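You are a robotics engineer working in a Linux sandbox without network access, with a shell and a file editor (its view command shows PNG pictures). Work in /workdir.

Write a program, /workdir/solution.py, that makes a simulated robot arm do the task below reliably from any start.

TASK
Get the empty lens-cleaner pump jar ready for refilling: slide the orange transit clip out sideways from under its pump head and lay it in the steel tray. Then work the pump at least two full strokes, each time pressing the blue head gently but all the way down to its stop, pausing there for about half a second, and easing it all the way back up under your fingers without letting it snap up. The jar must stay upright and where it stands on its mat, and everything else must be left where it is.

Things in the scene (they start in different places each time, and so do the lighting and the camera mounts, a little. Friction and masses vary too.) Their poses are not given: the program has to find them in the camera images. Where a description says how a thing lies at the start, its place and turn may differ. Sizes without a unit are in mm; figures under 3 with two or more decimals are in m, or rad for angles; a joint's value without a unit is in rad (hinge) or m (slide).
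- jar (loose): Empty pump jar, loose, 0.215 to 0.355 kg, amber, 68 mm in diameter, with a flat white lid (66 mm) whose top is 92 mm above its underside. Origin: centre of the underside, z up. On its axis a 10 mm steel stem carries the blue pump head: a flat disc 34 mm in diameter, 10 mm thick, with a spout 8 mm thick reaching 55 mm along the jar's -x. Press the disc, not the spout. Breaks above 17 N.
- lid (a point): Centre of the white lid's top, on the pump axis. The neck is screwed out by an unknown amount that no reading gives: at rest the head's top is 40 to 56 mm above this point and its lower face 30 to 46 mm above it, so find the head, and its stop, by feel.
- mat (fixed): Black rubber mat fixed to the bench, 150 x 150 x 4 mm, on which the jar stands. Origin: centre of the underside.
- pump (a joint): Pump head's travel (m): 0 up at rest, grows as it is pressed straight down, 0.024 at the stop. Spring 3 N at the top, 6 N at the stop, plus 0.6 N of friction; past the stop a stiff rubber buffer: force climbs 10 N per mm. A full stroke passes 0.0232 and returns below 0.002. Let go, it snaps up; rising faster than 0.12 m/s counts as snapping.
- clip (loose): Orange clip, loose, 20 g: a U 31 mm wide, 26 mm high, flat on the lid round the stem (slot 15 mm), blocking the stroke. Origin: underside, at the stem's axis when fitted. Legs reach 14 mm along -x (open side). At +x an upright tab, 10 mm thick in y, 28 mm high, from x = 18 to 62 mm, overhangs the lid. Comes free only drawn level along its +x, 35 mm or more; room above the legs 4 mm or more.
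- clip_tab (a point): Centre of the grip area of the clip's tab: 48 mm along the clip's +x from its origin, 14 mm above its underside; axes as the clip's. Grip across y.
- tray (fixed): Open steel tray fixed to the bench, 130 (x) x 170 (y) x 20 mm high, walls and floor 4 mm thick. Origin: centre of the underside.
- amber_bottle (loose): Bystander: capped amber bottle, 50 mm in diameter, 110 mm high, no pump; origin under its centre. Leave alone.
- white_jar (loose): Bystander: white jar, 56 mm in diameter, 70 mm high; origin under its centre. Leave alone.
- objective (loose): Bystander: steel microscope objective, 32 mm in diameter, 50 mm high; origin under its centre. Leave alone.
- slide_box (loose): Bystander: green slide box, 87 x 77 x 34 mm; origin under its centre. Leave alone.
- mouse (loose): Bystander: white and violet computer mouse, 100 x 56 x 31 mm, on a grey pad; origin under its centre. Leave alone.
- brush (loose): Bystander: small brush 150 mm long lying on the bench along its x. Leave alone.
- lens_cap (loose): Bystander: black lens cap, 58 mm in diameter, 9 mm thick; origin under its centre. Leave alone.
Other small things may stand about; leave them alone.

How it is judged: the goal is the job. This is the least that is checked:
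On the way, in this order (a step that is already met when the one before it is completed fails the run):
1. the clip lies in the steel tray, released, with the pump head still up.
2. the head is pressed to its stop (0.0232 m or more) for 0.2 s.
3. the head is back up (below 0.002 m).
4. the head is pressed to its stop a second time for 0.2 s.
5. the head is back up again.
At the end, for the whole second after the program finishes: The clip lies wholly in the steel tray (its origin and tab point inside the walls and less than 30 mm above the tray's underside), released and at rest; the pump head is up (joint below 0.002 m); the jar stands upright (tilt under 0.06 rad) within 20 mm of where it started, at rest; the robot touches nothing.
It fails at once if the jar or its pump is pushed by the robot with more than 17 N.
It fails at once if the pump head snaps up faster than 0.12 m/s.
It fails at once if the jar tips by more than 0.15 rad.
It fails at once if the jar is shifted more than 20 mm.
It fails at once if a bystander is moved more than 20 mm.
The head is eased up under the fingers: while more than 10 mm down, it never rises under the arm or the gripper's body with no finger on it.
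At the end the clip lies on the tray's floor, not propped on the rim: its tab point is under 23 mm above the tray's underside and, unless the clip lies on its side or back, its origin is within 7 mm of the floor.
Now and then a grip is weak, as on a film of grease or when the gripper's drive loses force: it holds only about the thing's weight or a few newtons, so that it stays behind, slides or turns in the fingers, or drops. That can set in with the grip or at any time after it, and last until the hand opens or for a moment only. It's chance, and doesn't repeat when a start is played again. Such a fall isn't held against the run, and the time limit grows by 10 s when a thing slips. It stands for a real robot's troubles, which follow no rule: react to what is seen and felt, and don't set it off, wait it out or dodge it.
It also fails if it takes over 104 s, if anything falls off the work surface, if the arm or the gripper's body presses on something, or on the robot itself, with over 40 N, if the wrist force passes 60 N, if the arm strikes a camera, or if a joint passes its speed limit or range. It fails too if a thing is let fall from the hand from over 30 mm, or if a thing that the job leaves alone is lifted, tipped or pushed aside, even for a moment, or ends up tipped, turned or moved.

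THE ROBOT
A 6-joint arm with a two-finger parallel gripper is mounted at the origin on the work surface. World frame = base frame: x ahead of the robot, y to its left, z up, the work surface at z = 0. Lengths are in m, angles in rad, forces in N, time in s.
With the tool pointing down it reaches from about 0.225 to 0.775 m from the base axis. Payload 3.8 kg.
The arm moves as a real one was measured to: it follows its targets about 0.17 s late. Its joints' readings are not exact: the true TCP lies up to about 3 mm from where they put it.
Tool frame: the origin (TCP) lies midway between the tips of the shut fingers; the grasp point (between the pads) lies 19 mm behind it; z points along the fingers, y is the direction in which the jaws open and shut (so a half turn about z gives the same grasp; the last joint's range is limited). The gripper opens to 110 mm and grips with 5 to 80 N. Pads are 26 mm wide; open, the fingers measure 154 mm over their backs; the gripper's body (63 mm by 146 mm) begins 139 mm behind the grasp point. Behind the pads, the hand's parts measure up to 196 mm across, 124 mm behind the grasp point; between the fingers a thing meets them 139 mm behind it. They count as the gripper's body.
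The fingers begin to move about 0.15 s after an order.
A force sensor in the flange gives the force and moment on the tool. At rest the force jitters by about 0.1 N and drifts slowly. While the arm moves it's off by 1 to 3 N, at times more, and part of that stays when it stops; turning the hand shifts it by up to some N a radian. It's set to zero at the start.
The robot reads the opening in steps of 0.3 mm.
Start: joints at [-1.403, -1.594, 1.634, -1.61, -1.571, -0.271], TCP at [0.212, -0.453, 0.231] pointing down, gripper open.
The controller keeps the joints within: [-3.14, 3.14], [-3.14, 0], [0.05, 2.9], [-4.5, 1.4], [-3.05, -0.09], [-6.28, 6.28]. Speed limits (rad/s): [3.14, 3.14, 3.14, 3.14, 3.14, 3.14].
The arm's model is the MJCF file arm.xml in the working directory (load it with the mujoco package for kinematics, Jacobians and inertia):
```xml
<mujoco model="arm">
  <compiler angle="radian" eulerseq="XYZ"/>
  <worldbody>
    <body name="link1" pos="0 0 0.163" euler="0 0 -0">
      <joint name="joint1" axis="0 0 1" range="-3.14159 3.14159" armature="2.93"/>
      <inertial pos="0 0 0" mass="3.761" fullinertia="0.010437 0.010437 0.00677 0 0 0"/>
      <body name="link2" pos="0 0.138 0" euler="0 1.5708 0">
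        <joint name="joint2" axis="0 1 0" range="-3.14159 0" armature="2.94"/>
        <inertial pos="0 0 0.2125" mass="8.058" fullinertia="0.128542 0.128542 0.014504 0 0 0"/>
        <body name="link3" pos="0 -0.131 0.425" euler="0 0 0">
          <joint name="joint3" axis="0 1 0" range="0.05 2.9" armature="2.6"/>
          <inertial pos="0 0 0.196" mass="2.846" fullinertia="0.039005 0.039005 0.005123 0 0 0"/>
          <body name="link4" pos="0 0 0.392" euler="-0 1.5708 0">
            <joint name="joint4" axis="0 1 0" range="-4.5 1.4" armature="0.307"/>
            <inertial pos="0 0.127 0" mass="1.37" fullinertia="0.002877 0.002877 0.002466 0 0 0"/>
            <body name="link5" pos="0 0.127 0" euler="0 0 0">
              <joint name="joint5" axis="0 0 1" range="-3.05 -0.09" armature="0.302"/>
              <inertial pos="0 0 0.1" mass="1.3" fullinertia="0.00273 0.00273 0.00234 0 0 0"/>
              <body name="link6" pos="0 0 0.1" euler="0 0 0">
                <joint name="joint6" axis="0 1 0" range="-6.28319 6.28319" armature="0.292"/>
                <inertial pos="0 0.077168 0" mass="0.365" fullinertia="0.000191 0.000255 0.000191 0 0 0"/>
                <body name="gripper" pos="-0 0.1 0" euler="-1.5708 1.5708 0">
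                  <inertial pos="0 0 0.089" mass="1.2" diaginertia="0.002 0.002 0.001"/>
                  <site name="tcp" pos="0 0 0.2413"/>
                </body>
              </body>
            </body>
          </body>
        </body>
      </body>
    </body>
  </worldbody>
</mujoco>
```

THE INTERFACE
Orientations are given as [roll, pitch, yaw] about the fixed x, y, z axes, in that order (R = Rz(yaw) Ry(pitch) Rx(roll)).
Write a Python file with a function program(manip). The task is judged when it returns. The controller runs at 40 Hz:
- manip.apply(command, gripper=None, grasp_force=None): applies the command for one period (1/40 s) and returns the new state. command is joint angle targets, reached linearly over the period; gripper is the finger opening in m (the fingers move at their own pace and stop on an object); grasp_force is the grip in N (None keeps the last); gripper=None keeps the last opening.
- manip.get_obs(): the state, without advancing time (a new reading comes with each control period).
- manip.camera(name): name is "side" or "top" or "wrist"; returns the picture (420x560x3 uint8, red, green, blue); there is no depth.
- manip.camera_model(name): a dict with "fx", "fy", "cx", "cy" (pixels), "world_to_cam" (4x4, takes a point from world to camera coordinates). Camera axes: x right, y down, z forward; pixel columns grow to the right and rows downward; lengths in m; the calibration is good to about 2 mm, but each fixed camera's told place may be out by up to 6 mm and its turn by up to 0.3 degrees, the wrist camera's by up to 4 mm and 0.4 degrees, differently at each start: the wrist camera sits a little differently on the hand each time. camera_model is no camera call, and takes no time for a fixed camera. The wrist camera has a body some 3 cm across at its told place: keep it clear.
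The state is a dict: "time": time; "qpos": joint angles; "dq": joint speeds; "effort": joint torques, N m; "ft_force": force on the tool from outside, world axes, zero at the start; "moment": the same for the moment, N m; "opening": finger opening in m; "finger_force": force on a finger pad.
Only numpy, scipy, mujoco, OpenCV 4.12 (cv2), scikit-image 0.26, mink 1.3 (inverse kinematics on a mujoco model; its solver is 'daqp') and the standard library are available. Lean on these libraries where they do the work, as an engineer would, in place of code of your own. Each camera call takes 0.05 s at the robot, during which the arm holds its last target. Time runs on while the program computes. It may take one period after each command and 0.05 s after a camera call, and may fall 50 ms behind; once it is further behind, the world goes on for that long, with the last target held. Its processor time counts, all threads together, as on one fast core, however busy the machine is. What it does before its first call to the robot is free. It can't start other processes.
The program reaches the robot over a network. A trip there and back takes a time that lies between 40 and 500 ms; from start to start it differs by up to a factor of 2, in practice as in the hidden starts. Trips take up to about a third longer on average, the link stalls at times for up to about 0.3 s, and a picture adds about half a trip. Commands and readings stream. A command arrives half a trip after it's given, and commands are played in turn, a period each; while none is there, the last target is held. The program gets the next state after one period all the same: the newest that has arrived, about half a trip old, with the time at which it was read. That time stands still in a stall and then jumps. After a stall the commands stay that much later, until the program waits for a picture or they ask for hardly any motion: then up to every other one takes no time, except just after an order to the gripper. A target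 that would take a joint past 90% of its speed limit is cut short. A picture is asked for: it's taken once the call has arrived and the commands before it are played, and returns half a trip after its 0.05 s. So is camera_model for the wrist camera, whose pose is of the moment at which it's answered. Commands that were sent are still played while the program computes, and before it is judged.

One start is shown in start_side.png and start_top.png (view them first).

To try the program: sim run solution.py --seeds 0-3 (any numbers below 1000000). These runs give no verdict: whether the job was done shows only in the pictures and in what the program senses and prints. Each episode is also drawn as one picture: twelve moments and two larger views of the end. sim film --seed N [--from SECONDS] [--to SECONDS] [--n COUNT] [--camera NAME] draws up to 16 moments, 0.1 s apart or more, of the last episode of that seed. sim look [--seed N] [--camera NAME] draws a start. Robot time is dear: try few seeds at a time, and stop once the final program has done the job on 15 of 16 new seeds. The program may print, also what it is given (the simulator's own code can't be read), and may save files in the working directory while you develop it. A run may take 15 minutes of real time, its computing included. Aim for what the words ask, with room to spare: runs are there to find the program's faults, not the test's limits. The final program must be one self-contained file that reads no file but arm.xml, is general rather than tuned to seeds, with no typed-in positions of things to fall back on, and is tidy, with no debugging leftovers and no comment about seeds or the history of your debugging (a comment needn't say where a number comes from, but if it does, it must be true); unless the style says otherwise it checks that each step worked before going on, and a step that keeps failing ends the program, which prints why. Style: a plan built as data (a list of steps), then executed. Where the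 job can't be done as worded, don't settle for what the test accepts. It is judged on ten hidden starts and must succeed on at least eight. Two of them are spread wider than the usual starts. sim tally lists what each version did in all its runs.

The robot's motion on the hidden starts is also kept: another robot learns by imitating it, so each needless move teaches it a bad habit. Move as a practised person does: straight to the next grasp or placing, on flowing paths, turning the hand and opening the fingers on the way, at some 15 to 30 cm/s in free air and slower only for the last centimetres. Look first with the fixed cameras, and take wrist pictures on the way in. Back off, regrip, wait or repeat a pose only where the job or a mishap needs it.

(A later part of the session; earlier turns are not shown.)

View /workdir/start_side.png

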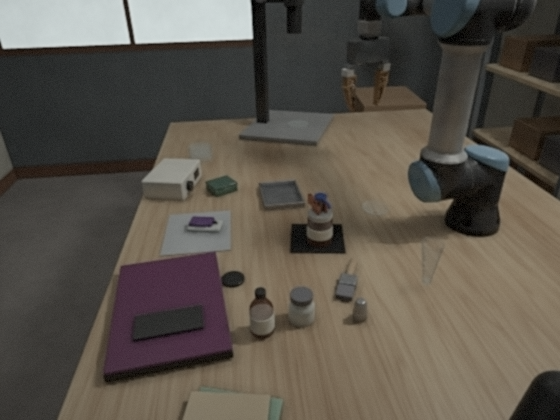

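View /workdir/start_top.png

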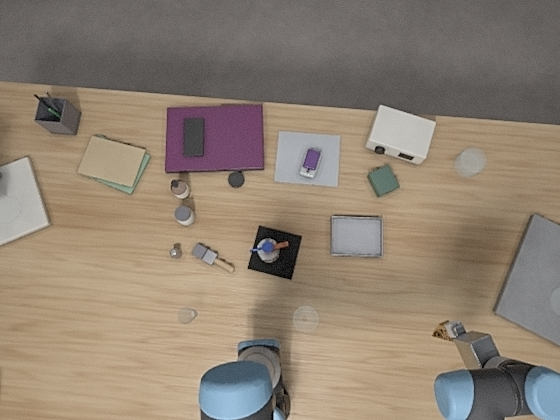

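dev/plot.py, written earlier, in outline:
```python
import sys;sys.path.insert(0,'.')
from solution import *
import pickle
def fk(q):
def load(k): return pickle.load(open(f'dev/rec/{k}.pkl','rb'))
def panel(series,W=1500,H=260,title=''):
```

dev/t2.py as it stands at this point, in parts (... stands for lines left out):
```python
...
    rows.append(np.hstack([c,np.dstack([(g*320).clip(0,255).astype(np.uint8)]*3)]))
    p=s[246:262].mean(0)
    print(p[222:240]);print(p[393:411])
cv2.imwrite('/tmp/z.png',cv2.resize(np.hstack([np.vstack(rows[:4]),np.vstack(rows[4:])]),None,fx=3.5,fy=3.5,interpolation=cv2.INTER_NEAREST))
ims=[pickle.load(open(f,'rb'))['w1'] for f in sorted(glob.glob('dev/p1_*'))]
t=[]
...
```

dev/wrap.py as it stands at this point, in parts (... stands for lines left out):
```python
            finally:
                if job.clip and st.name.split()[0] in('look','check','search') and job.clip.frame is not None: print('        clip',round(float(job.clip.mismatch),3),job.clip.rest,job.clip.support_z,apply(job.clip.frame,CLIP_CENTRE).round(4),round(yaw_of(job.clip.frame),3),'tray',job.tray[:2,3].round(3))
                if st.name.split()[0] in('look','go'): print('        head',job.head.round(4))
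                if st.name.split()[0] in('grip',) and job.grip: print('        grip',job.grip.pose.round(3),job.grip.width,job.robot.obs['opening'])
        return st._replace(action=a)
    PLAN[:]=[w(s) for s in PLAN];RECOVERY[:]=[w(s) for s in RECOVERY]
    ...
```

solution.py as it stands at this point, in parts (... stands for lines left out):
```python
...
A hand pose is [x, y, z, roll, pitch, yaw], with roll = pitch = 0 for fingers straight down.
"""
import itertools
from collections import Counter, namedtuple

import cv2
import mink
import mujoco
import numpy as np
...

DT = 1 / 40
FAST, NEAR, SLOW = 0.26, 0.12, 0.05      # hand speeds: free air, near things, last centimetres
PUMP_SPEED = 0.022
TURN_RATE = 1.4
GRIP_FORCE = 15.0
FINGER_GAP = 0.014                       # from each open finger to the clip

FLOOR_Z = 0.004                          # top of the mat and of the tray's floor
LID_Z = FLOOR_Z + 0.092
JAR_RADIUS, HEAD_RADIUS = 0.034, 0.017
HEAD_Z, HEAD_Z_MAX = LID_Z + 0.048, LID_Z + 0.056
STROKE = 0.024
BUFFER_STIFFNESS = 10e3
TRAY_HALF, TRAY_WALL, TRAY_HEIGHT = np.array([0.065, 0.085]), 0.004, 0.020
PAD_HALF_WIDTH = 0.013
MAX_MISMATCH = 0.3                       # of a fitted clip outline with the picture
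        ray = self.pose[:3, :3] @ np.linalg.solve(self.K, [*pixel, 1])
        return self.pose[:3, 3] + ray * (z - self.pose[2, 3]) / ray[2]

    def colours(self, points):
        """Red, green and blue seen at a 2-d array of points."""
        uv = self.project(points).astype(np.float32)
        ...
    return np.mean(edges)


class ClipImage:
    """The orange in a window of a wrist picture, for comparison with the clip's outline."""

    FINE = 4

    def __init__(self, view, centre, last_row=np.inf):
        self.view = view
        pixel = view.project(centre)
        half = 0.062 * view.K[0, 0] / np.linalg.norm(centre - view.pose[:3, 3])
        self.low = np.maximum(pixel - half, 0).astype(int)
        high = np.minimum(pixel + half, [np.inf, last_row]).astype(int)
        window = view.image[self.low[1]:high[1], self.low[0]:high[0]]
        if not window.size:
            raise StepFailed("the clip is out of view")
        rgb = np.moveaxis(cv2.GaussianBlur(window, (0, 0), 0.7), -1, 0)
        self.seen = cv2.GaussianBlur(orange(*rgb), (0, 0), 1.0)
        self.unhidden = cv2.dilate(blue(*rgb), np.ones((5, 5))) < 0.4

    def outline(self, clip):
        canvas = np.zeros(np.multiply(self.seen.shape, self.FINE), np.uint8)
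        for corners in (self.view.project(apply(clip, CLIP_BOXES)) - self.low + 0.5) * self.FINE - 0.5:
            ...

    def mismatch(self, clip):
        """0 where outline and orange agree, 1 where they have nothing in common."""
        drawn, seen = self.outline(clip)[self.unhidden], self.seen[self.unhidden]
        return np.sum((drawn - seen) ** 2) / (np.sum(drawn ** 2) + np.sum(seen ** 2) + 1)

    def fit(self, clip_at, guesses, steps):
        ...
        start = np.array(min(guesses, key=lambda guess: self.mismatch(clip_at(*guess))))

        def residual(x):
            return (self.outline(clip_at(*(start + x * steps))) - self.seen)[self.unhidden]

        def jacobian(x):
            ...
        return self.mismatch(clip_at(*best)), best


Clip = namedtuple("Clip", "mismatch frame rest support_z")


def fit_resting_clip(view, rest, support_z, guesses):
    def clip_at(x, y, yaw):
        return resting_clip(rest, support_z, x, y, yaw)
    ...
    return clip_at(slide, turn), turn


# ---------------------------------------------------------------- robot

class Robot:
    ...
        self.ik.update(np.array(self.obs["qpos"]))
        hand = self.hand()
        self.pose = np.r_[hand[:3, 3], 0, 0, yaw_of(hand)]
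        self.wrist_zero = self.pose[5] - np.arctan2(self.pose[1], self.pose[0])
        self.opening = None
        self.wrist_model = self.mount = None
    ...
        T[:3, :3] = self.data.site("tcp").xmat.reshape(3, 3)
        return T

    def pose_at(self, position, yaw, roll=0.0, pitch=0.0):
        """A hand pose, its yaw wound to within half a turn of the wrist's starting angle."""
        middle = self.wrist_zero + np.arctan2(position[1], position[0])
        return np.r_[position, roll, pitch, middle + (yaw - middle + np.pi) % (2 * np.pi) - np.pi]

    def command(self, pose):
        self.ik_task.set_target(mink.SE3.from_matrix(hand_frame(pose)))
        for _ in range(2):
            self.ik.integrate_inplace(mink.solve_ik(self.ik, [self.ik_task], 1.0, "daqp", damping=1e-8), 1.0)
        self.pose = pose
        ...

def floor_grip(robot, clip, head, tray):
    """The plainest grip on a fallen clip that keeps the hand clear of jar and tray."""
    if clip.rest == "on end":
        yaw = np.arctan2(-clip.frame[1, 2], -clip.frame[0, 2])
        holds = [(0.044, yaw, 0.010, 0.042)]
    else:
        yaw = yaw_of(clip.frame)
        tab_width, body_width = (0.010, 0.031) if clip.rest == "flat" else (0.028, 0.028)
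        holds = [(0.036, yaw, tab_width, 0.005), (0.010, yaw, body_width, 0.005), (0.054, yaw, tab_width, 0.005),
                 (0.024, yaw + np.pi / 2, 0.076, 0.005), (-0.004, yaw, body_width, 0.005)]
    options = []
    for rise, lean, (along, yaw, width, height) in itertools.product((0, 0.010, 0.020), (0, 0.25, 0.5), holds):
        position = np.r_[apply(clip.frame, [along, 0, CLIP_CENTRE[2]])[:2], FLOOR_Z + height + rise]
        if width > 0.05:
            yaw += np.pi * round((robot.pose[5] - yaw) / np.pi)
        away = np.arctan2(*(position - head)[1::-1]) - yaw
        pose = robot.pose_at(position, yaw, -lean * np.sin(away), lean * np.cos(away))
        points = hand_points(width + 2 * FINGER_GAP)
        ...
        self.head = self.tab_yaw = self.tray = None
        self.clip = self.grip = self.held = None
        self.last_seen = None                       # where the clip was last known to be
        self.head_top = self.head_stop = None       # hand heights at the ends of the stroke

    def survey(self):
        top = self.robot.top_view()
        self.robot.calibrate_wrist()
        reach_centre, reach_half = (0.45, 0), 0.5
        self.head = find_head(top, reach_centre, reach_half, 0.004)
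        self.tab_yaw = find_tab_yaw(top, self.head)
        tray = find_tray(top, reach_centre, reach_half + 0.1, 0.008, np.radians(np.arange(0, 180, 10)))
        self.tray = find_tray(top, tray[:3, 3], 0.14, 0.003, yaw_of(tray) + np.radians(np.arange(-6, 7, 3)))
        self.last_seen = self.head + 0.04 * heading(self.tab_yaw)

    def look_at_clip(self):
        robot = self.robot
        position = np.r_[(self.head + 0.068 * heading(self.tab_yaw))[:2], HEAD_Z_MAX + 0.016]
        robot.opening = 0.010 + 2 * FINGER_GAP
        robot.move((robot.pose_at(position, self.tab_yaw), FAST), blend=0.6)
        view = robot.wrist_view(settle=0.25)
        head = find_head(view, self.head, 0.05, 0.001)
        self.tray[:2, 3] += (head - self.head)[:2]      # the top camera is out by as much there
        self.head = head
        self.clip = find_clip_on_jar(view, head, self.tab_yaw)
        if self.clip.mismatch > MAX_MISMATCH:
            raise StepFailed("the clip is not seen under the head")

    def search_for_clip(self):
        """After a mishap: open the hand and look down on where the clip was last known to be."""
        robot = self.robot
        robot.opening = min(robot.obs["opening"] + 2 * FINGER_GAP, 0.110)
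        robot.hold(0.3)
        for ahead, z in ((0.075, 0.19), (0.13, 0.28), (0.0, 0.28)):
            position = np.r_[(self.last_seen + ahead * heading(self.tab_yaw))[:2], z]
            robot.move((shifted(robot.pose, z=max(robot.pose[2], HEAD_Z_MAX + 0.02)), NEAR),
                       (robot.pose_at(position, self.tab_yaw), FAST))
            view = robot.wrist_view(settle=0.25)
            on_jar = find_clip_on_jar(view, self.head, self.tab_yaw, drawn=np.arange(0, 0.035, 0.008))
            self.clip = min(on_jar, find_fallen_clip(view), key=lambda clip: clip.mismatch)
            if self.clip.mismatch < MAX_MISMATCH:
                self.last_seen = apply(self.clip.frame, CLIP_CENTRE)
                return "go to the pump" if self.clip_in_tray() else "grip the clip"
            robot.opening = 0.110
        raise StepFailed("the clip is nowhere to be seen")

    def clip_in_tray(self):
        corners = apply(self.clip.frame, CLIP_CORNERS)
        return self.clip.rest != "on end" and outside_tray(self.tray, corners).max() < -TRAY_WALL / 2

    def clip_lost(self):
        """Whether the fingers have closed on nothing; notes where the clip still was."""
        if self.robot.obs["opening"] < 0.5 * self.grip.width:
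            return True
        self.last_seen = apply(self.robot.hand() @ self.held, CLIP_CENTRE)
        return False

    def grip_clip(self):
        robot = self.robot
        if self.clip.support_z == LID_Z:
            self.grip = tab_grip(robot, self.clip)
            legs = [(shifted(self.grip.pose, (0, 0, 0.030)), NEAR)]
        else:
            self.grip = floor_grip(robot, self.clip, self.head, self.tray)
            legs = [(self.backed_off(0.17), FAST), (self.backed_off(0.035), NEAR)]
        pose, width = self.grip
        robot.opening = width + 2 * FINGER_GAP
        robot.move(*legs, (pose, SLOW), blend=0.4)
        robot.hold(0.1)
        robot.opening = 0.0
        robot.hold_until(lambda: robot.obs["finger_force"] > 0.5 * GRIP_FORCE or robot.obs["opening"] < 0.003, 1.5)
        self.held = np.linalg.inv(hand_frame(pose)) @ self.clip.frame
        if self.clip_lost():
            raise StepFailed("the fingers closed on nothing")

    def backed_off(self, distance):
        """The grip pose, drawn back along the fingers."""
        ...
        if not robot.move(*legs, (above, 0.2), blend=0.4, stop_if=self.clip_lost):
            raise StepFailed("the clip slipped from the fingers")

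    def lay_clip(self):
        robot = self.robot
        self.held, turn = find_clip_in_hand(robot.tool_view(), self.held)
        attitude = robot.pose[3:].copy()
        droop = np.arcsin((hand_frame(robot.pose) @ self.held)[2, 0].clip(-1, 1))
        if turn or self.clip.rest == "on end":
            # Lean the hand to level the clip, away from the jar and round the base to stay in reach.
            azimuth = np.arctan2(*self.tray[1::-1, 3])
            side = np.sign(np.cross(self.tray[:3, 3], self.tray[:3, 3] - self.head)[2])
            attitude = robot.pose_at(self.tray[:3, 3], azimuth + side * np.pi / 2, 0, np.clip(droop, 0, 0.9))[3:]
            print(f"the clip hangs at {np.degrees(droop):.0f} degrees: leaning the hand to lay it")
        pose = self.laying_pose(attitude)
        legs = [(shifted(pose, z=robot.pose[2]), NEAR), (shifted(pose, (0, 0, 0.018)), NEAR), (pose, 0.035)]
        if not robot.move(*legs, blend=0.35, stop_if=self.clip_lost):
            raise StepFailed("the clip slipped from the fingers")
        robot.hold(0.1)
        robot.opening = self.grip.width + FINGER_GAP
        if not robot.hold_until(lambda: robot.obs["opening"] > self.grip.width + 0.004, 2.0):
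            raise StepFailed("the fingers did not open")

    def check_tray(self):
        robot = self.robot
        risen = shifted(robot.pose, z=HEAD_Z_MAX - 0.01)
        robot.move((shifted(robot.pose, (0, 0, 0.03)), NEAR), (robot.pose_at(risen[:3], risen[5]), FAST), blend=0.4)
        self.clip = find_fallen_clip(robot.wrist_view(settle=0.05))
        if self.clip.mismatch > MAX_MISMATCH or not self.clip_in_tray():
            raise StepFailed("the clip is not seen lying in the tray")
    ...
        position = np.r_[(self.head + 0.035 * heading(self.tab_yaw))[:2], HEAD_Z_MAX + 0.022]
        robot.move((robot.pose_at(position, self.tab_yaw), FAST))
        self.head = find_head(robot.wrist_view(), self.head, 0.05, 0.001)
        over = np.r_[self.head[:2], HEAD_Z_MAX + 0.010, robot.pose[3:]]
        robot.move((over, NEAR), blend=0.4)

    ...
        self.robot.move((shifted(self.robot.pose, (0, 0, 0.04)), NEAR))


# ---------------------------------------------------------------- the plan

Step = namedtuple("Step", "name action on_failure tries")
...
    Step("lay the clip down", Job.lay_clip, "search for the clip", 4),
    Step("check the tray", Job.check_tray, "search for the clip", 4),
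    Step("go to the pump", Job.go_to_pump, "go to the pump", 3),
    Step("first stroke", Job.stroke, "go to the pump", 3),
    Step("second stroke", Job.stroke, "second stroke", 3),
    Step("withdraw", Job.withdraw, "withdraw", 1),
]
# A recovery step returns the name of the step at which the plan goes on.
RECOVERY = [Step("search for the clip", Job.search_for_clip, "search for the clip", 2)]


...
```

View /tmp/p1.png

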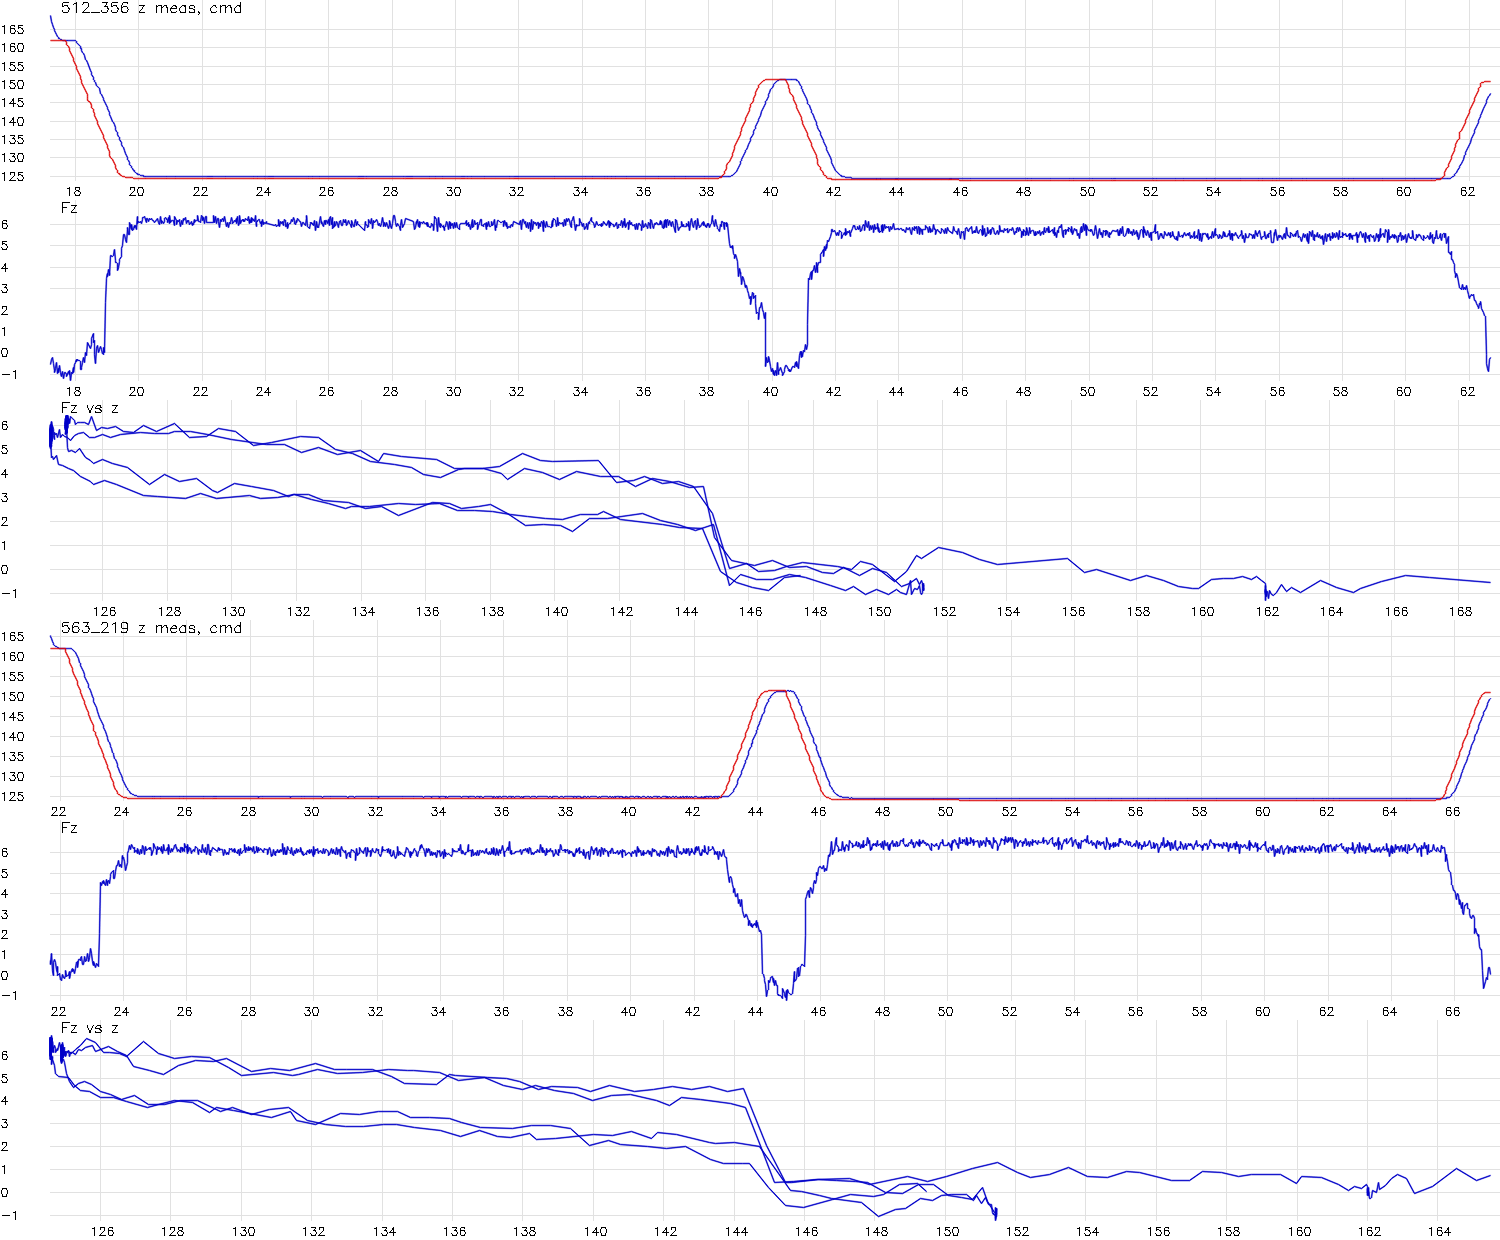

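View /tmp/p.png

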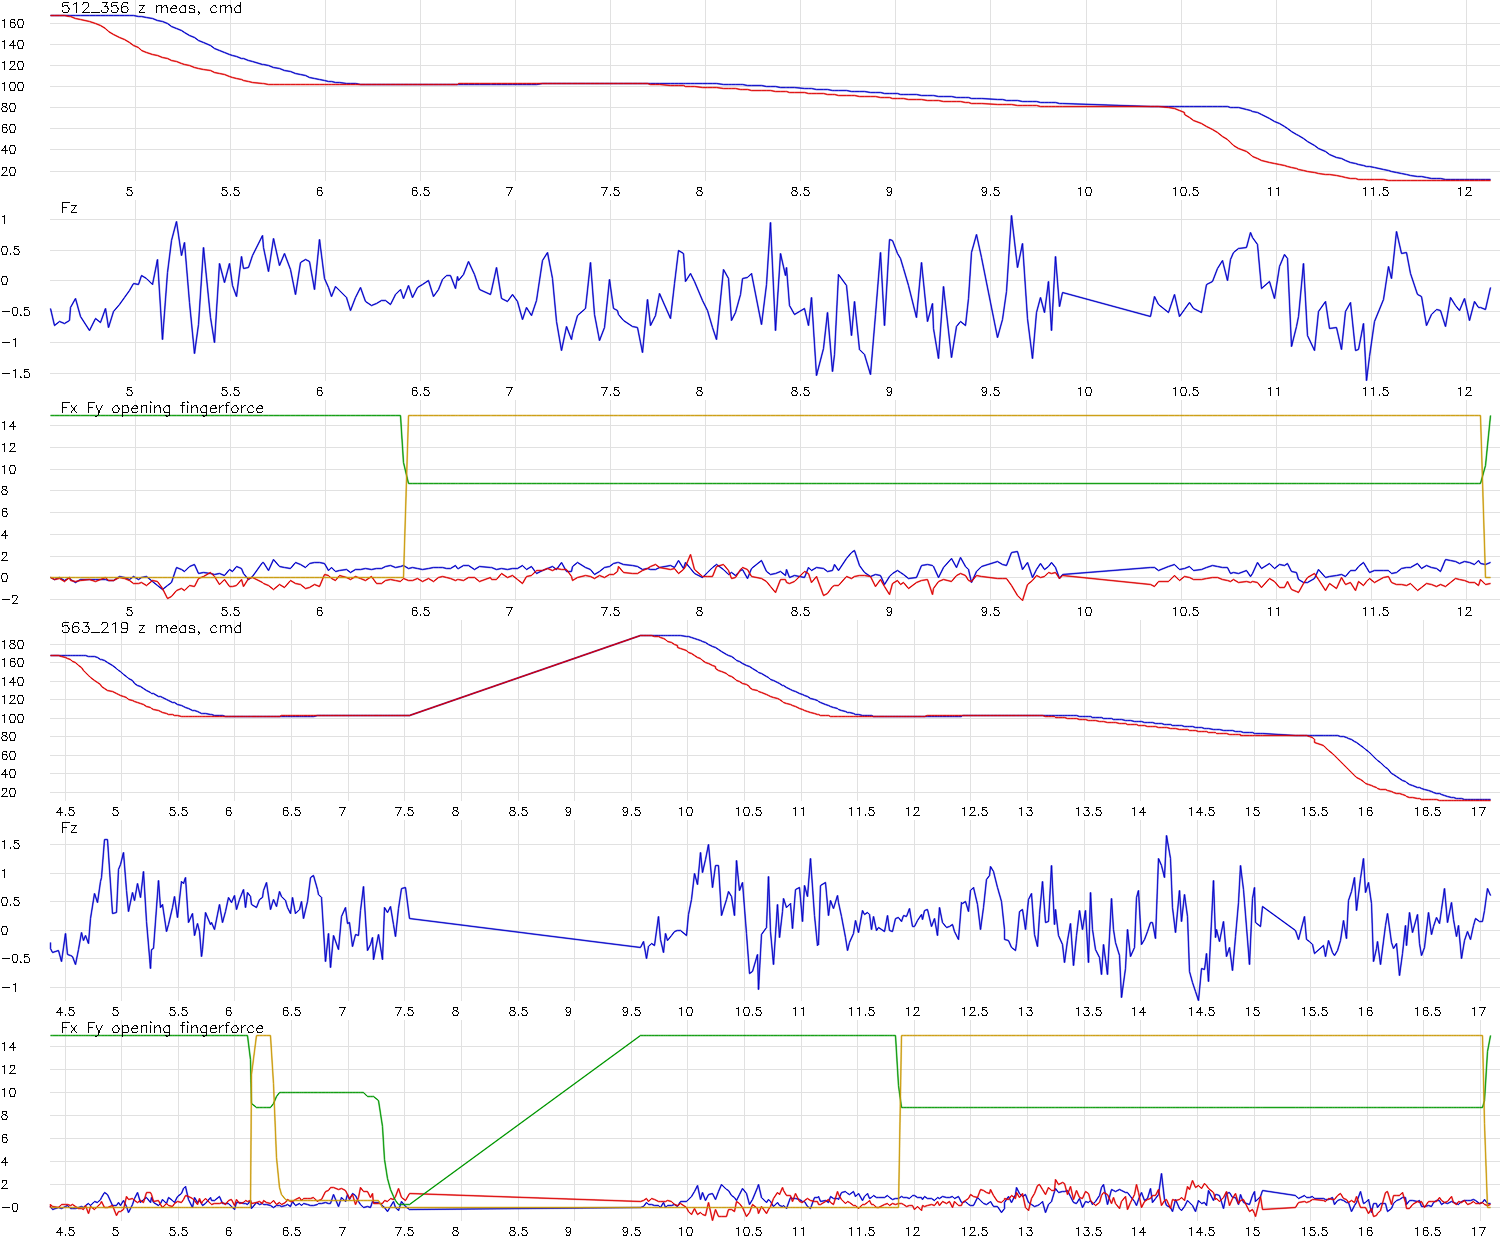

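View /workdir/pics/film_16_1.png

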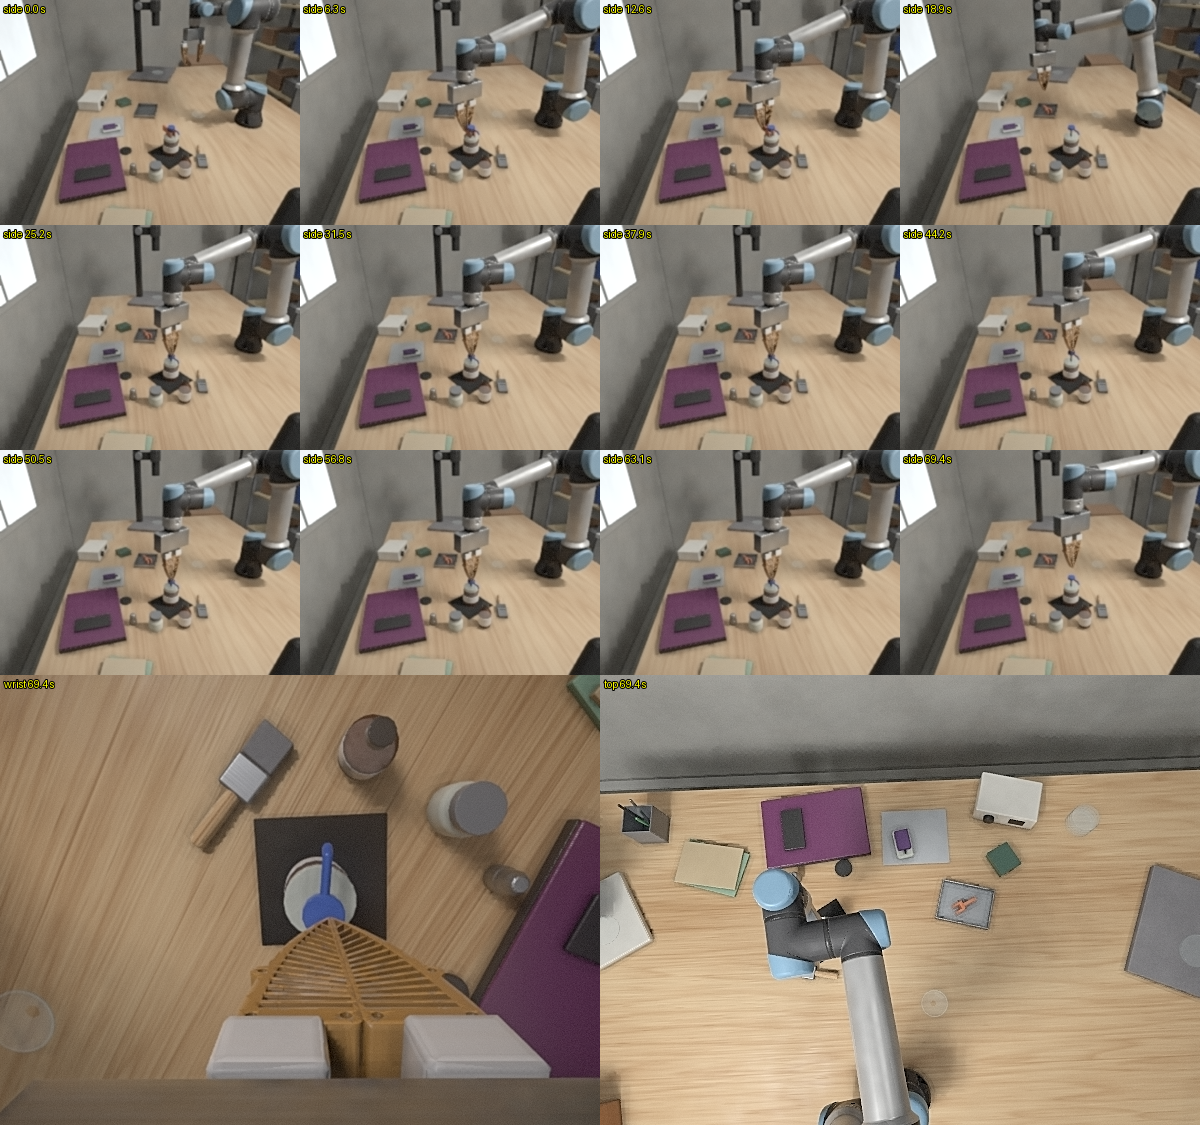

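```bash
cd /workdir; python - <<'E'
s=open('solution.py').read()
def rep(a,b):
    global s
    assert s.count(a)==1,(s.count(a),a)
    s=s.replace(a,b)
def between(a,b,new):
    global s
    i=s.index(a);j=s.index(b,i);s=s[:i]+new+s[j:]
rep("PUMP_SPEED = 0.022\n","PUMP_SPEED, CREEP_SPEED = 0.025, 0.002   # along the stroke, and onto its stop\n")
rep("BUFFER_STIFFNESS = 10e3\n","SPRING_PRELOAD, SPRING_RATE, PUMP_FRICTION = 3.0, 3.0 / STROKE, 0.6\n")
rep("FLOOR_Z = 0.004                          # top of the mat and of the tray's floor\n","FLOOR_Z = 0.004                          # top of the mat and of the tray's floor\n")
between("class ClipImage","    def outline",'''class ClipImage:
    """The orange in a window of a wrist picture, for comparison with the clip's outline."""

    FINE = 4

    def __init__(self, view, centre, hidden):
        self.view = view
        half = 0.062 * view.K[0, 0] / np.linalg.norm(centre - view.pose[:3, 3])
        size = np.array(view.image.shape[1::-1])
        self.low = np.clip(view.project(centre) - half, 0, size - 8).astype(int)
        high = np.clip(view.project(centre) + half, self.low + 8, size).astype(int)
        window = np.s_[self.low[1]:high[1], self.low[0]:high[0]]
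        rgb = np.moveaxis(cv2.GaussianBlur(view.image[window], (0, 0), 0.7), -1, 0)
        self.seen = cv2.GaussianBlur(orange(*rgb), (0, 0), 1.0)
        self.weight = (cv2.dilate(blue(*rgb), np.ones((5, 5))) < 0.4) & ~hidden[window]

''')
rep('''        drawn, seen = self.outline(clip)[self.unhidden], self.seen[self.unhidden]
        return np.sum((drawn - seen) ** 2) / (np.sum(drawn ** 2) + np.sum(seen ** 2) + 1)''',
'''        drawn, seen = self.outline(clip) * self.weight, self.seen * self.weight
        return (np.sum((drawn - seen) ** 2) + 10) / (np.sum(drawn ** 2) + np.sum(seen ** 2) + 10)''')
rep("return (self.outline(clip_at(*(start + x * steps))) - self.seen)[self.unhidden]","return ((self.outline(clip_at(*(start + x * steps))) - self.seen) * self.weight).ravel()")
rep('''    def colours(self, points):''','''    def covered_by(self, *solids):
        """Mask of the pixels that convex solids, each given by its corners, cover."""
        mask = np.zeros(self.image.shape[:2], np.uint8)
        for corners in solids:
            cv2.fillConvexPoly(mask, cv2.convexHull(np.int32(self.project(corners))), 1)
        return mask > 0

    def colours(self, points):''')
between("def fit_resting_clip","# ---------------------------------------------------------------- robot",'''def fit_resting_clip(view, hidden, rest, support_z, guesses):
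    def clip_at(x, y, yaw):
        return resting_clip(rest, support_z, x, y, yaw)

    image = ClipImage(view, apply(clip_at(*np.mean(guesses, 0)), CLIP_CENTRE), hidden)
    mismatch, best = image.fit(clip_at, guesses, np.array([0.0006, 0.0006, 0.02]))
    return Clip(mismatch, clip_at(*best), rest, support_z)


def find_clip_on_jar(view, head, yaw, drawn=(0,)):
    """The clip on the lid, its tab towards roughly `yaw`, drawn out by about one of the given lengths."""
    guesses = [(*(head + (CLIP_CENTRE[0] + length) * heading(a))[:2], a)
               for a in yaw + np.linspace(-0.3, 0.3, 9) for length in drawn]
    return fit_resting_clip(view, view.covered_by(), "flat", LID_Z, guesses)


def find_fallen_clip(view, head):
    """The clip on the bench, on the mat or in the tray, in the rest that fits the picture best."""
    rim = [*head[:2], 0] + JAR_RADIUS * heading(np.linspace(0, 2 * np.pi, 24))
    hidden = view.covered_by(np.vstack([rim, rim + [0, 0, LID_Z]]))
    mask = (orange(*np.moveaxis(cv2.GaussianBlur(view.image, (0, 0), 1.0), -1, 0)) > 0.7) & ~hidden
    count, _, stats, centres = cv2.connectedComponentsWithStats(np.uint8(mask))
    areas = stats[:, cv2.CC_STAT_AREA]
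    best = Clip(1.0, None, None, None)
    for label in sorted((i for i in range(1, count) if areas[i] > 120), key=lambda i: -areas[i])[:3]:
        centre = view.on_plane(centres[label], 0.02)
        guesses = [(*(centre + 0.005 * heading(a))[:2], a) for a in np.radians(np.arange(0, 360, 20))]
        for rest in RESTS:
            best = min(best, fit_resting_clip(view, hidden, rest, 0.0, guesses), key=lambda clip: clip.mismatch)
            if best.mismatch < 0.05:
                return best
    return best


def find_clip_in_hand(view, held):
    """The clip's frame in the tool frame if it has turned since it was `held`, else None."""
    pivot = frame([0, 0, -0.010])

    def clip_at(slide, turn):
        return pivot @ frame(rpy=(0, turn, 0)) @ frame([slide, 0, 0]) @ np.linalg.inv(pivot) @ held

    fingers = view.covered_by(box((-13, 40), (-60, 60), (-100, 0)))
    image = ClipImage(view, np.array([-0.03, 0, 0]), fingers)
    guesses = itertools.product(np.linspace(-0.024, 0.008, 5), np.radians(np.arange(0, 100, 15)))
    mismatch, (slide, turn) = image.fit(clip_at, list(guesses), np.array([0.0006, 0.03]))
    if turn > 0.2 and mismatch < image.mismatch(held) - 0.05:
        return clip_at(slide, turn)
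    return None


# ---------------------------------------------------------------- touch

def head_contact(readings, preload):
    """Hand heights just above and just below where the pump's spring sets in.

    `readings` are (height, upward force), from high to low. Each split of them into free and
    touching is tried against the spring's known step and slope; the sensor's offset is free.
    """
    z, force = np.transpose(readings)
    depth = z[:, None] - z
    touching = np.arange(len(z))[:, None] < np.arange(len(z))
    split = np.var(force - touching * (preload + SPRING_RATE * depth), axis=1).argmin()
    return z[split], z[min(split + 1, len(z) - 1)]


def buffer_force(readings):
    """By how much the latest force exceeds the force a few millimetres further up."""
    z, force = np.transpose(readings)
    further_up = force[z > z[-1] + 0.001][-8:]
    return np.median(force[-3:]) - np.median(further_up) if len(further_up) else 0.0


''')
between("    def pose_at","    def command",'''    def pose_at(self, position, yaw, roll=0.0, pitch=0.0):
        """A hand pose, its yaw wound so that the last joint turns least and stays in range."""
        azimuth = np.arctan2(position[1], position[0])
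        twist = self.pose[5] - np.arctan2(self.pose[1], self.pose[0])
        yaws = [y for y in yaw + 2 * np.pi * np.arange(-3, 4) if abs(y - azimuth - self.start_twist) < 5.0]
        return np.r_[position, roll, pitch, min(yaws, key=lambda y: abs(y - azimuth - twist))]

''')
rep("self.wrist_zero =","self.start_twist =")
rep('''        holds = [(0.036, yaw, tab_width, 0.005), (0.010, yaw, body_width, 0.005), (0.054, yaw, tab_width, 0.005),
                 (0.024, yaw + np.pi / 2, 0.076, 0.005), (-0.004, yaw, body_width, 0.005)]''','''XX''')
between('''    if clip.rest == "on end":
        yaw''','''    options = []''','''    yaw = yaw_of(clip.frame)
    # Holds: place along the clip, hand's yaw, width gripped, fingertips' height above the floor.
    if clip.rest == "on end":
        holds = [(0.046, np.arctan2(-clip.frame[1, 2], -clip.frame[0, 2]), 0.010, 0.044)]
    elif clip.rest == "flat":
        holds = [(0.040, yaw, 0.010, 0.005), (0.008, yaw, 0.031, 0.005), (0.056, yaw, 0.010, 0.005),
                 (-0.006, yaw, 0.031, 0.005), (0.024, yaw + np.pi / 2, 0.076, 0.005)]
    else:
        holds = [(0.016, yaw, 0.028, 0.005), (0.036, yaw, 0.028, 0.004), (-0.004, yaw, 0.026, 0.005)]
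''')
rep('''        if width > 0.05:
            yaw += np.pi * round((robot.pose[5] - yaw) / np.pi)
''','''        if clip.rest != "on end":
            yaw += np.pi * round((robot.pose[5] - yaw) / np.pi)
''')
rep('''        self.head_top = self.head_stop = None       # hand heights at the ends of the stroke
''','''        self.head_top = None                        # hand heights just above and below first touch
        self.head_stop = None                       # commanded height that holds the head at its stop
''')
between("    def search_for_clip","    def clip_in_tray",'''    def search_for_clip(self):
        """After a mishap: open the hand and look down on where the clip was last known to be."""
        robot = self.robot
        robot.opening = min(robot.obs["opening"] + 2 * FINGER_GAP, 0.110)
        robot.hold(0.2)
        blind_views = [(0.075, 0.19), (0.14, 0.28), (0.0, 0.28)]
        glimpsed = False
        while blind_views:
            ahead, z = (0.09, 0.19) if glimpsed else blind_views.pop(0)
            position = np.r_[(self.last_seen + ahead * heading(self.tab_yaw))[:2], z]
            robot.move((shifted(robot.pose, z=max(robot.pose[2], HEAD_Z_MAX + 0.01)), 0.2),
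                       (robot.pose_at(position, self.tab_yaw), FAST))
            view = robot.wrist_view(settle=0.25)
            on_jar = find_clip_on_jar(view, self.head, self.tab_yaw, drawn=np.arange(0, 0.035, 0.008))
            self.clip = min(on_jar, find_fallen_clip(view, self.head), key=lambda clip: clip.mismatch)
            if self.clip.mismatch < 0.5:
                self.last_seen = apply(self.clip.frame, CLIP_CENTRE)
            if self.clip.mismatch < (MAX_MISMATCH if glimpsed or self.clip is on_jar else MAX_MISMATCH / 2):
                return "go to the pump" if self.clip_in_tray() else "grip the clip"
            glimpsed = self.clip.mismatch < 0.5 and not glimpsed
            robot.opening = 0.110
        raise StepFailed("the clip is nowhere to be seen")

''')
rep('''< 0.5 * self.grip.width:''','''< 0.004:''')
rep('''            raise StepFailed("the fingers closed on nothing")
''','''            raise StepFailed("the fingers closed on nothing")
''')
rep('''robot.hold_until(lambda: robot.obs["finger_force"] > 0.5 * GRIP_FORCE or robot.obs["opening"] < 0.003, 1.5)''','''robot.hold_until(lambda: robot.obs["finger_force"] > 0.5 * GRIP_FORCE or robot.obs["opening"] < 0.003, 1.2)''')
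between("    def lay_clip","    def check_tray",'''    def lay_clip(self):
        robot = self.robot
        turned = find_clip_in_hand(robot.tool_view(), self.held)
        if turned is not None:
            self.held = turned
        attitude = robot.pose[3:]
        if turned is not None or self.clip.rest == "on end":
            # Lean the hand to level the clip: away from the jar, and round the base to stay in reach.
            tray = self.tray[:3, 3]
            yaw = np.arctan2(tray[1], tray[0]) + np.copysign(np.pi / 2, np.cross(self.head, tray)[2])
            droop = np.arctan2(-self.held[2, 0], abs(self.held[0, 0]))
            attitude = robot.pose_at(tray, yaw, pitch=np.clip(droop, 0, 0.9))[3:]
            print(f"the clip hangs at {np.degrees(droop):.0f} degrees: leaning the hand to lay it")
        pose = self.laying_pose(attitude)
        legs = [(shifted(pose, z=robot.pose[2]), NEAR), (shifted(pose, (0, 0, 0.018)), NEAR), (pose, 0.035)]
        if not robot.move(*legs, blend=0.35, stop_if=self.clip_lost):
            raise StepFailed("the clip slipped from the fingers")
        robot.hold(0.1)
        width = robot.obs["opening"]
        robot.opening = width + FINGER_GAP
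        if not robot.hold_until(lambda: robot.obs["opening"] > width + 0.005, 2.0):
            raise StepFailed("the fingers did not open")

''')
rep("z=HEAD_Z_MAX - 0.01)","z=HEAD_Z_MAX + 0.005)")
rep("find_fallen_clip(robot.wrist_view(settle=0.05))","find_fallen_clip(robot.wrist_view(settle=0.05), self.head)")
between("        over = np.r_[self.head[:2]","# ---------------------------------------------------------------- the plan",'''        self.head_top = self.head_stop = None

    def feel(self):
        """Height of the hand and upward force on it, from the latest reading."""
        return self.robot.hand()[2, 3], self.robot.obs["ft_force"][2]

    def press(self):
        """Press the head down with the shut fingertips until its buffer is felt, and pause there.

        Readings come late, so the hand goes at speed only to a height known to be safe: short of a
        stroke below the last free reading, or the stop as felt before. From there it creeps, and
        never gets far ahead of the readings.
        """
        robot = self.robot
        over = np.r_[self.head[:2], min(robot.pose[2], HEAD_Z_MAX + 0.011), robot.pose[3:]]
        path = robot.path((over, NEAR), (shifted(over, z=LID_Z + 0.010), PUMP_SPEED), blend=0.35)
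        readings, felt_since, top = [], None, (over[2], over[2])
        for tick in range(round(10 / DT)):
            z, force = self.feel()
            if z < over[2] + 0.002 and (z, force) not in readings[-1:]:
                readings.append((z, force))
                top = self.head_top or head_contact(readings, SPRING_PRELOAD + PUMP_FRICTION)
            height = robot.pose[2]
            if top[0] - z > STROKE - 0.001 and buffer_force(readings) > 2.0:
                felt_since = felt_since or robot.obs["time"]
                if robot.obs["time"] - felt_since >= 0.15:      # with the lag, about half a second
                    self.head_top, self.head_stop = top, height
                    return
            else:
                felt_since = None
                if self.head_stop is None:
                    safe, lead = top[0] - STROKE + 0.0005, 0.0012
                else:
                    safe, lead = self.head_stop, 0.0008
                height = min(height - (height - safe) * 0.25, max(height - CREEP_SPEED * DT, z - lead), height)
            pose = path[min(tick, len(path) - 1)]
            robot.command(shifted(pose, z=max(pose[2], height)))
        robot.move((over, PUMP_SPEED))
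        raise StepFailed("the stop was not felt")

    def ease_up(self, then_leave=False):
        """Let the head rise under the fingertips; its spring must be felt all the way to the top."""
        robot = self.robot
        above, below = self.head_top
        legs = [(shifted(robot.pose, z=above + 0.004), PUMP_SPEED)]
        if then_leave:
            legs.append((shifted(robot.pose, z=above + 0.04), NEAR))
        readings = []

        def is_clear():
            readings.append(self.feel())
            return readings[-1][0] > above + 0.003

        for pose in robot.path(*legs, blend=0.25):
            robot.command(pose)
            is_clear()
        robot.hold_until(is_clear, 1.5)
        near_top = sorted({r for r in readings if below - 0.016 < r[0] < above + 0.008}, reverse=True)
        if head_contact(near_top, SPRING_PRELOAD - PUMP_FRICTION)[0] < below - 0.002:
            raise StepFailed("the head did not follow the fingers to the top")


''')
between('''    Step("first stroke"''',"]\n# A recovery",'''    Step("press the head", Job.press, "go to the pump", 3),
    Step("ease it up", Job.ease_up, "press the head", 3),
    Step("press the head again", Job.press, "press the head again", 3),
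    Step("ease it up and leave", partial(Job.ease_up, then_leave=True), "press the head again", 3),
''')
rep("namedtuple\n\n","namedtuple\nfrom functools import partial\n\n")
open('solution.py','w').write(s)
E
cat > dev/t6.py <<'E'
import sys;sys.path.insert(0,'.');sys.path.insert(0,'dev')
from plot import *
import time
out=[]
for k in sys.argv[1:]:
  for p in load(k)['pics']:
    if p['step'].startswith('lay'):
        v=View(p['im'],p['model'],p['mount']);t=time.time();r=find_clip_in_hand(v,p['held'])
        im=ClipImage(v,np.array([-0.03,0,0]),v.covered_by(box((-13, 40), (-60, 60), (-100, 0))))
        print(k,r,im.mismatch(p['held']),r is not None and im.mismatch(r),time.time()-t)
        im=cv2.resize(v.image[110:290,230:390,::-1].astype(np.uint8),None,fx=2.5,fy=2.5,interpolation=cv2.INTER_CUBIC)
        for b in v.project(apply(p['held'] if r is None else r,CLIP_BOXES)): cv2.polylines(im,[cv2.convexHull(np.int32(((b-[230,110]+.5)*2.5-.5)*16))],True,(0,255,0),1,cv2.LINE_AA,4)
        out.append(im)
while len(out)%4: out.append(out[0]*0)
cv2.imwrite('/tmp/z.png',np.vstack([np.hstack(out[i:i+4]) for i in range(0,len(out),4)]))
E
python dev/t6.py 512_356 563_219
sed -i "s/if st.name.split()\[0\] in('grip',)/if st.name.startswith('press'): print('        top',np.round(job.head_top or 0,4),'stop',np.round(job.head_stop or 0,4),'now',np.round(job.feel(),4))\n                if st.name.split()[0] in('grip',)/" dev/wrap.py
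cat solution.py dev/wrap.py > dev/run.py; time sim run dev/run.py --seeds 2-5
```

View /tmp/z.png

```text
512_356 None 0.010541332 False 0.1248931884765625
563_219 None 0.0097063575 False 0.10417342185974121
seed 2: ran (26.25 s)
  peaks (forces smoothed over 0.04 s; joint_speed as a share of its limit): {'wrist_N': 10.95, 'joint_speed': 0.19}
  printed:
      0.0 s  survey the bench: done
            clip 0.061 flat 0.096 [ 0.5608 -0.0083  0.11  ] -2.491 tray [ 0.479 -0.373]
            head [0.58  0.007 0.144]
      3.9 s  look at the clip: done
            grip [ 0.543 -0.022  0.102  0.     0.     3.792] 0.01 0.009016
      5.7 s  grip the clip: done
      8.8 s  carry the clip to the tray: done
     10.8 s  lay the clip down: done
            clip 0.034 flat 0.0 [ 0.4778 -0.3752  0.014 ] -2.484 tray [ 0.479 -0.373]
     12.2 s  check the tray: done
            head [0.58  0.009 0.144]
     14.6 s  go to the pump: done
            top [0.1412 0.1405] stop 0.1147 now [ 0.1156 10.4522]
     19.3 s  press the head: done
     21.0 s  ease it up: done
            top [0.1412 0.1405] stop 0.1147 now [ 0.1156 10.7265]
     23.0 s  press the head again: done
     24.7 s  ease it up and leave: done
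    rec 479_373
seed 3: ran (23.64 s)
  peaks (forces smoothed over 0.04 s; joint_speed as a share of its limit): {'wrist_N': 10.45, 'joint_speed': 0.24}
  printed:
      0.0 s  survey the bench: done
            clip 0.036 flat 0.096 [ 0.5769 -0.0888  0.11  ] -1.972 tray [ 0.514 -0.257]
            head [ 0.586 -0.066  0.144]
      3.6 s  look at the clip: done
            grip [ 0.568 -0.109  0.102  0.     0.     4.311] 0.01 0.009016
      5.5 s  grip the clip: done
      7.5 s  carry the clip to the tray: done
      9.6 s  lay the clip down: done
            clip 0.096 flat 0.0 [ 0.5123 -0.259   0.014 ] -1.975 tray [ 0.514 -0.257]
     10.9 s  check the tray: done
            head [ 0.586 -0.065  0.144]
     12.6 s  go to the pump: done
            top [0.1482 0.1478] stop 0.1221 now [0.1231 9.3278]
     16.8 s  press the head: done
     18.4 s  ease it up: done
            top [0.1482 0.1478] stop 0.1221 now [0.123  9.8812]
     20.4 s  press the head again: done
     22.2 s  ease it up and leave: done
    rec 514_257
seed 4: ran (25.89 s)
  peaks (forces smoothed over 0.04 s; joint_speed as a share of its limit): {'wrist_N': 10.68, 'joint_speed': 0.21}
  printed:
      0.0 s  survey the bench: done
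            clip 0.051 flat 0.096 [0.5252 0.1549 0.11  ] -1.943 tray [ 0.532 -0.175]
            head [0.535 0.178 0.144]
      4.4 s  look at the clip: done
            grip [0.517 0.134 0.102 0.    0.    4.34 ] 0.01 0.009016
      6.3 s  grip the clip: done
      9.1 s  carry the clip to the tray: done
     11.2 s  lay the clip down: done
            clip 0.071 flat 0.0 [ 0.5318 -0.1764  0.014 ] -1.944 tray [ 0.532 -0.175]
     12.7 s  check the tray: done
            head [0.534 0.179 0.144]
     14.9 s  go to the pump: done
            top [0.1504 0.1499] stop 0.1243 now [ 0.1253 10.1147]
     18.9 s  press the head: done
     20.6 s  ease it up: done
            top [0.1504 0.1499] stop 0.1243 now [ 0.1252 10.6652]
     22.6 s  press the head again: done
     24.4 s  ease it up and leave: done
    rec 532_175
seed 5: ran (25.57 s)
  peaks (forces smoothed over 0.04 s; joint_speed as a share of its limit): {'wrist_N': 10.49, 'joint_speed': 0.2}
  printed:
      0.0 s  survey the bench: done
            clip 0.047 flat 0.096 [0.5509 0.0931 0.11  ] -2.27 tray [ 0.537 -0.163]
            head [0.566 0.114 0.144]
      4.3 s  look at the clip: done
            grip [0.537 0.076 0.102 0.    0.    4.014] 0.01 0.008694
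      6.2 s  grip the clip: done
      8.7 s  carry the clip to the tray: done
     10.7 s  lay the clip down: done
            clip 0.11 flat 0.0 [ 0.5365 -0.1649  0.014 ] -2.259 tray [ 0.537 -0.163]
     12.1 s  check the tray: done
            head [0.566 0.116 0.144]
     14.1 s  go to the pump: done
            top [0.1373 0.1367] stop 0.1111 now [0.1121 9.8159]
     18.6 s  press the head: done
     20.3 s  ease it up: done
            top [0.1373 0.1367] stop 0.1111 now [ 0.112  10.2391]
     22.3 s  press the head again: done
     24.1 s  ease it up and leave: done
    rec 537_163
seed 2 drawn, picture: /workdir/pics/film_20_2.png
seed 3 drawn, picture: /workdir/pics/film_20_3.png
seed 4 drawn, picture: /workdir/pics/film_20_4.png
seed 5 drawn, picture: /workdir/pics/film_20_5.png
4 run

real	1m13.042s
user	0m0.078s
sys	0m0.016s
```

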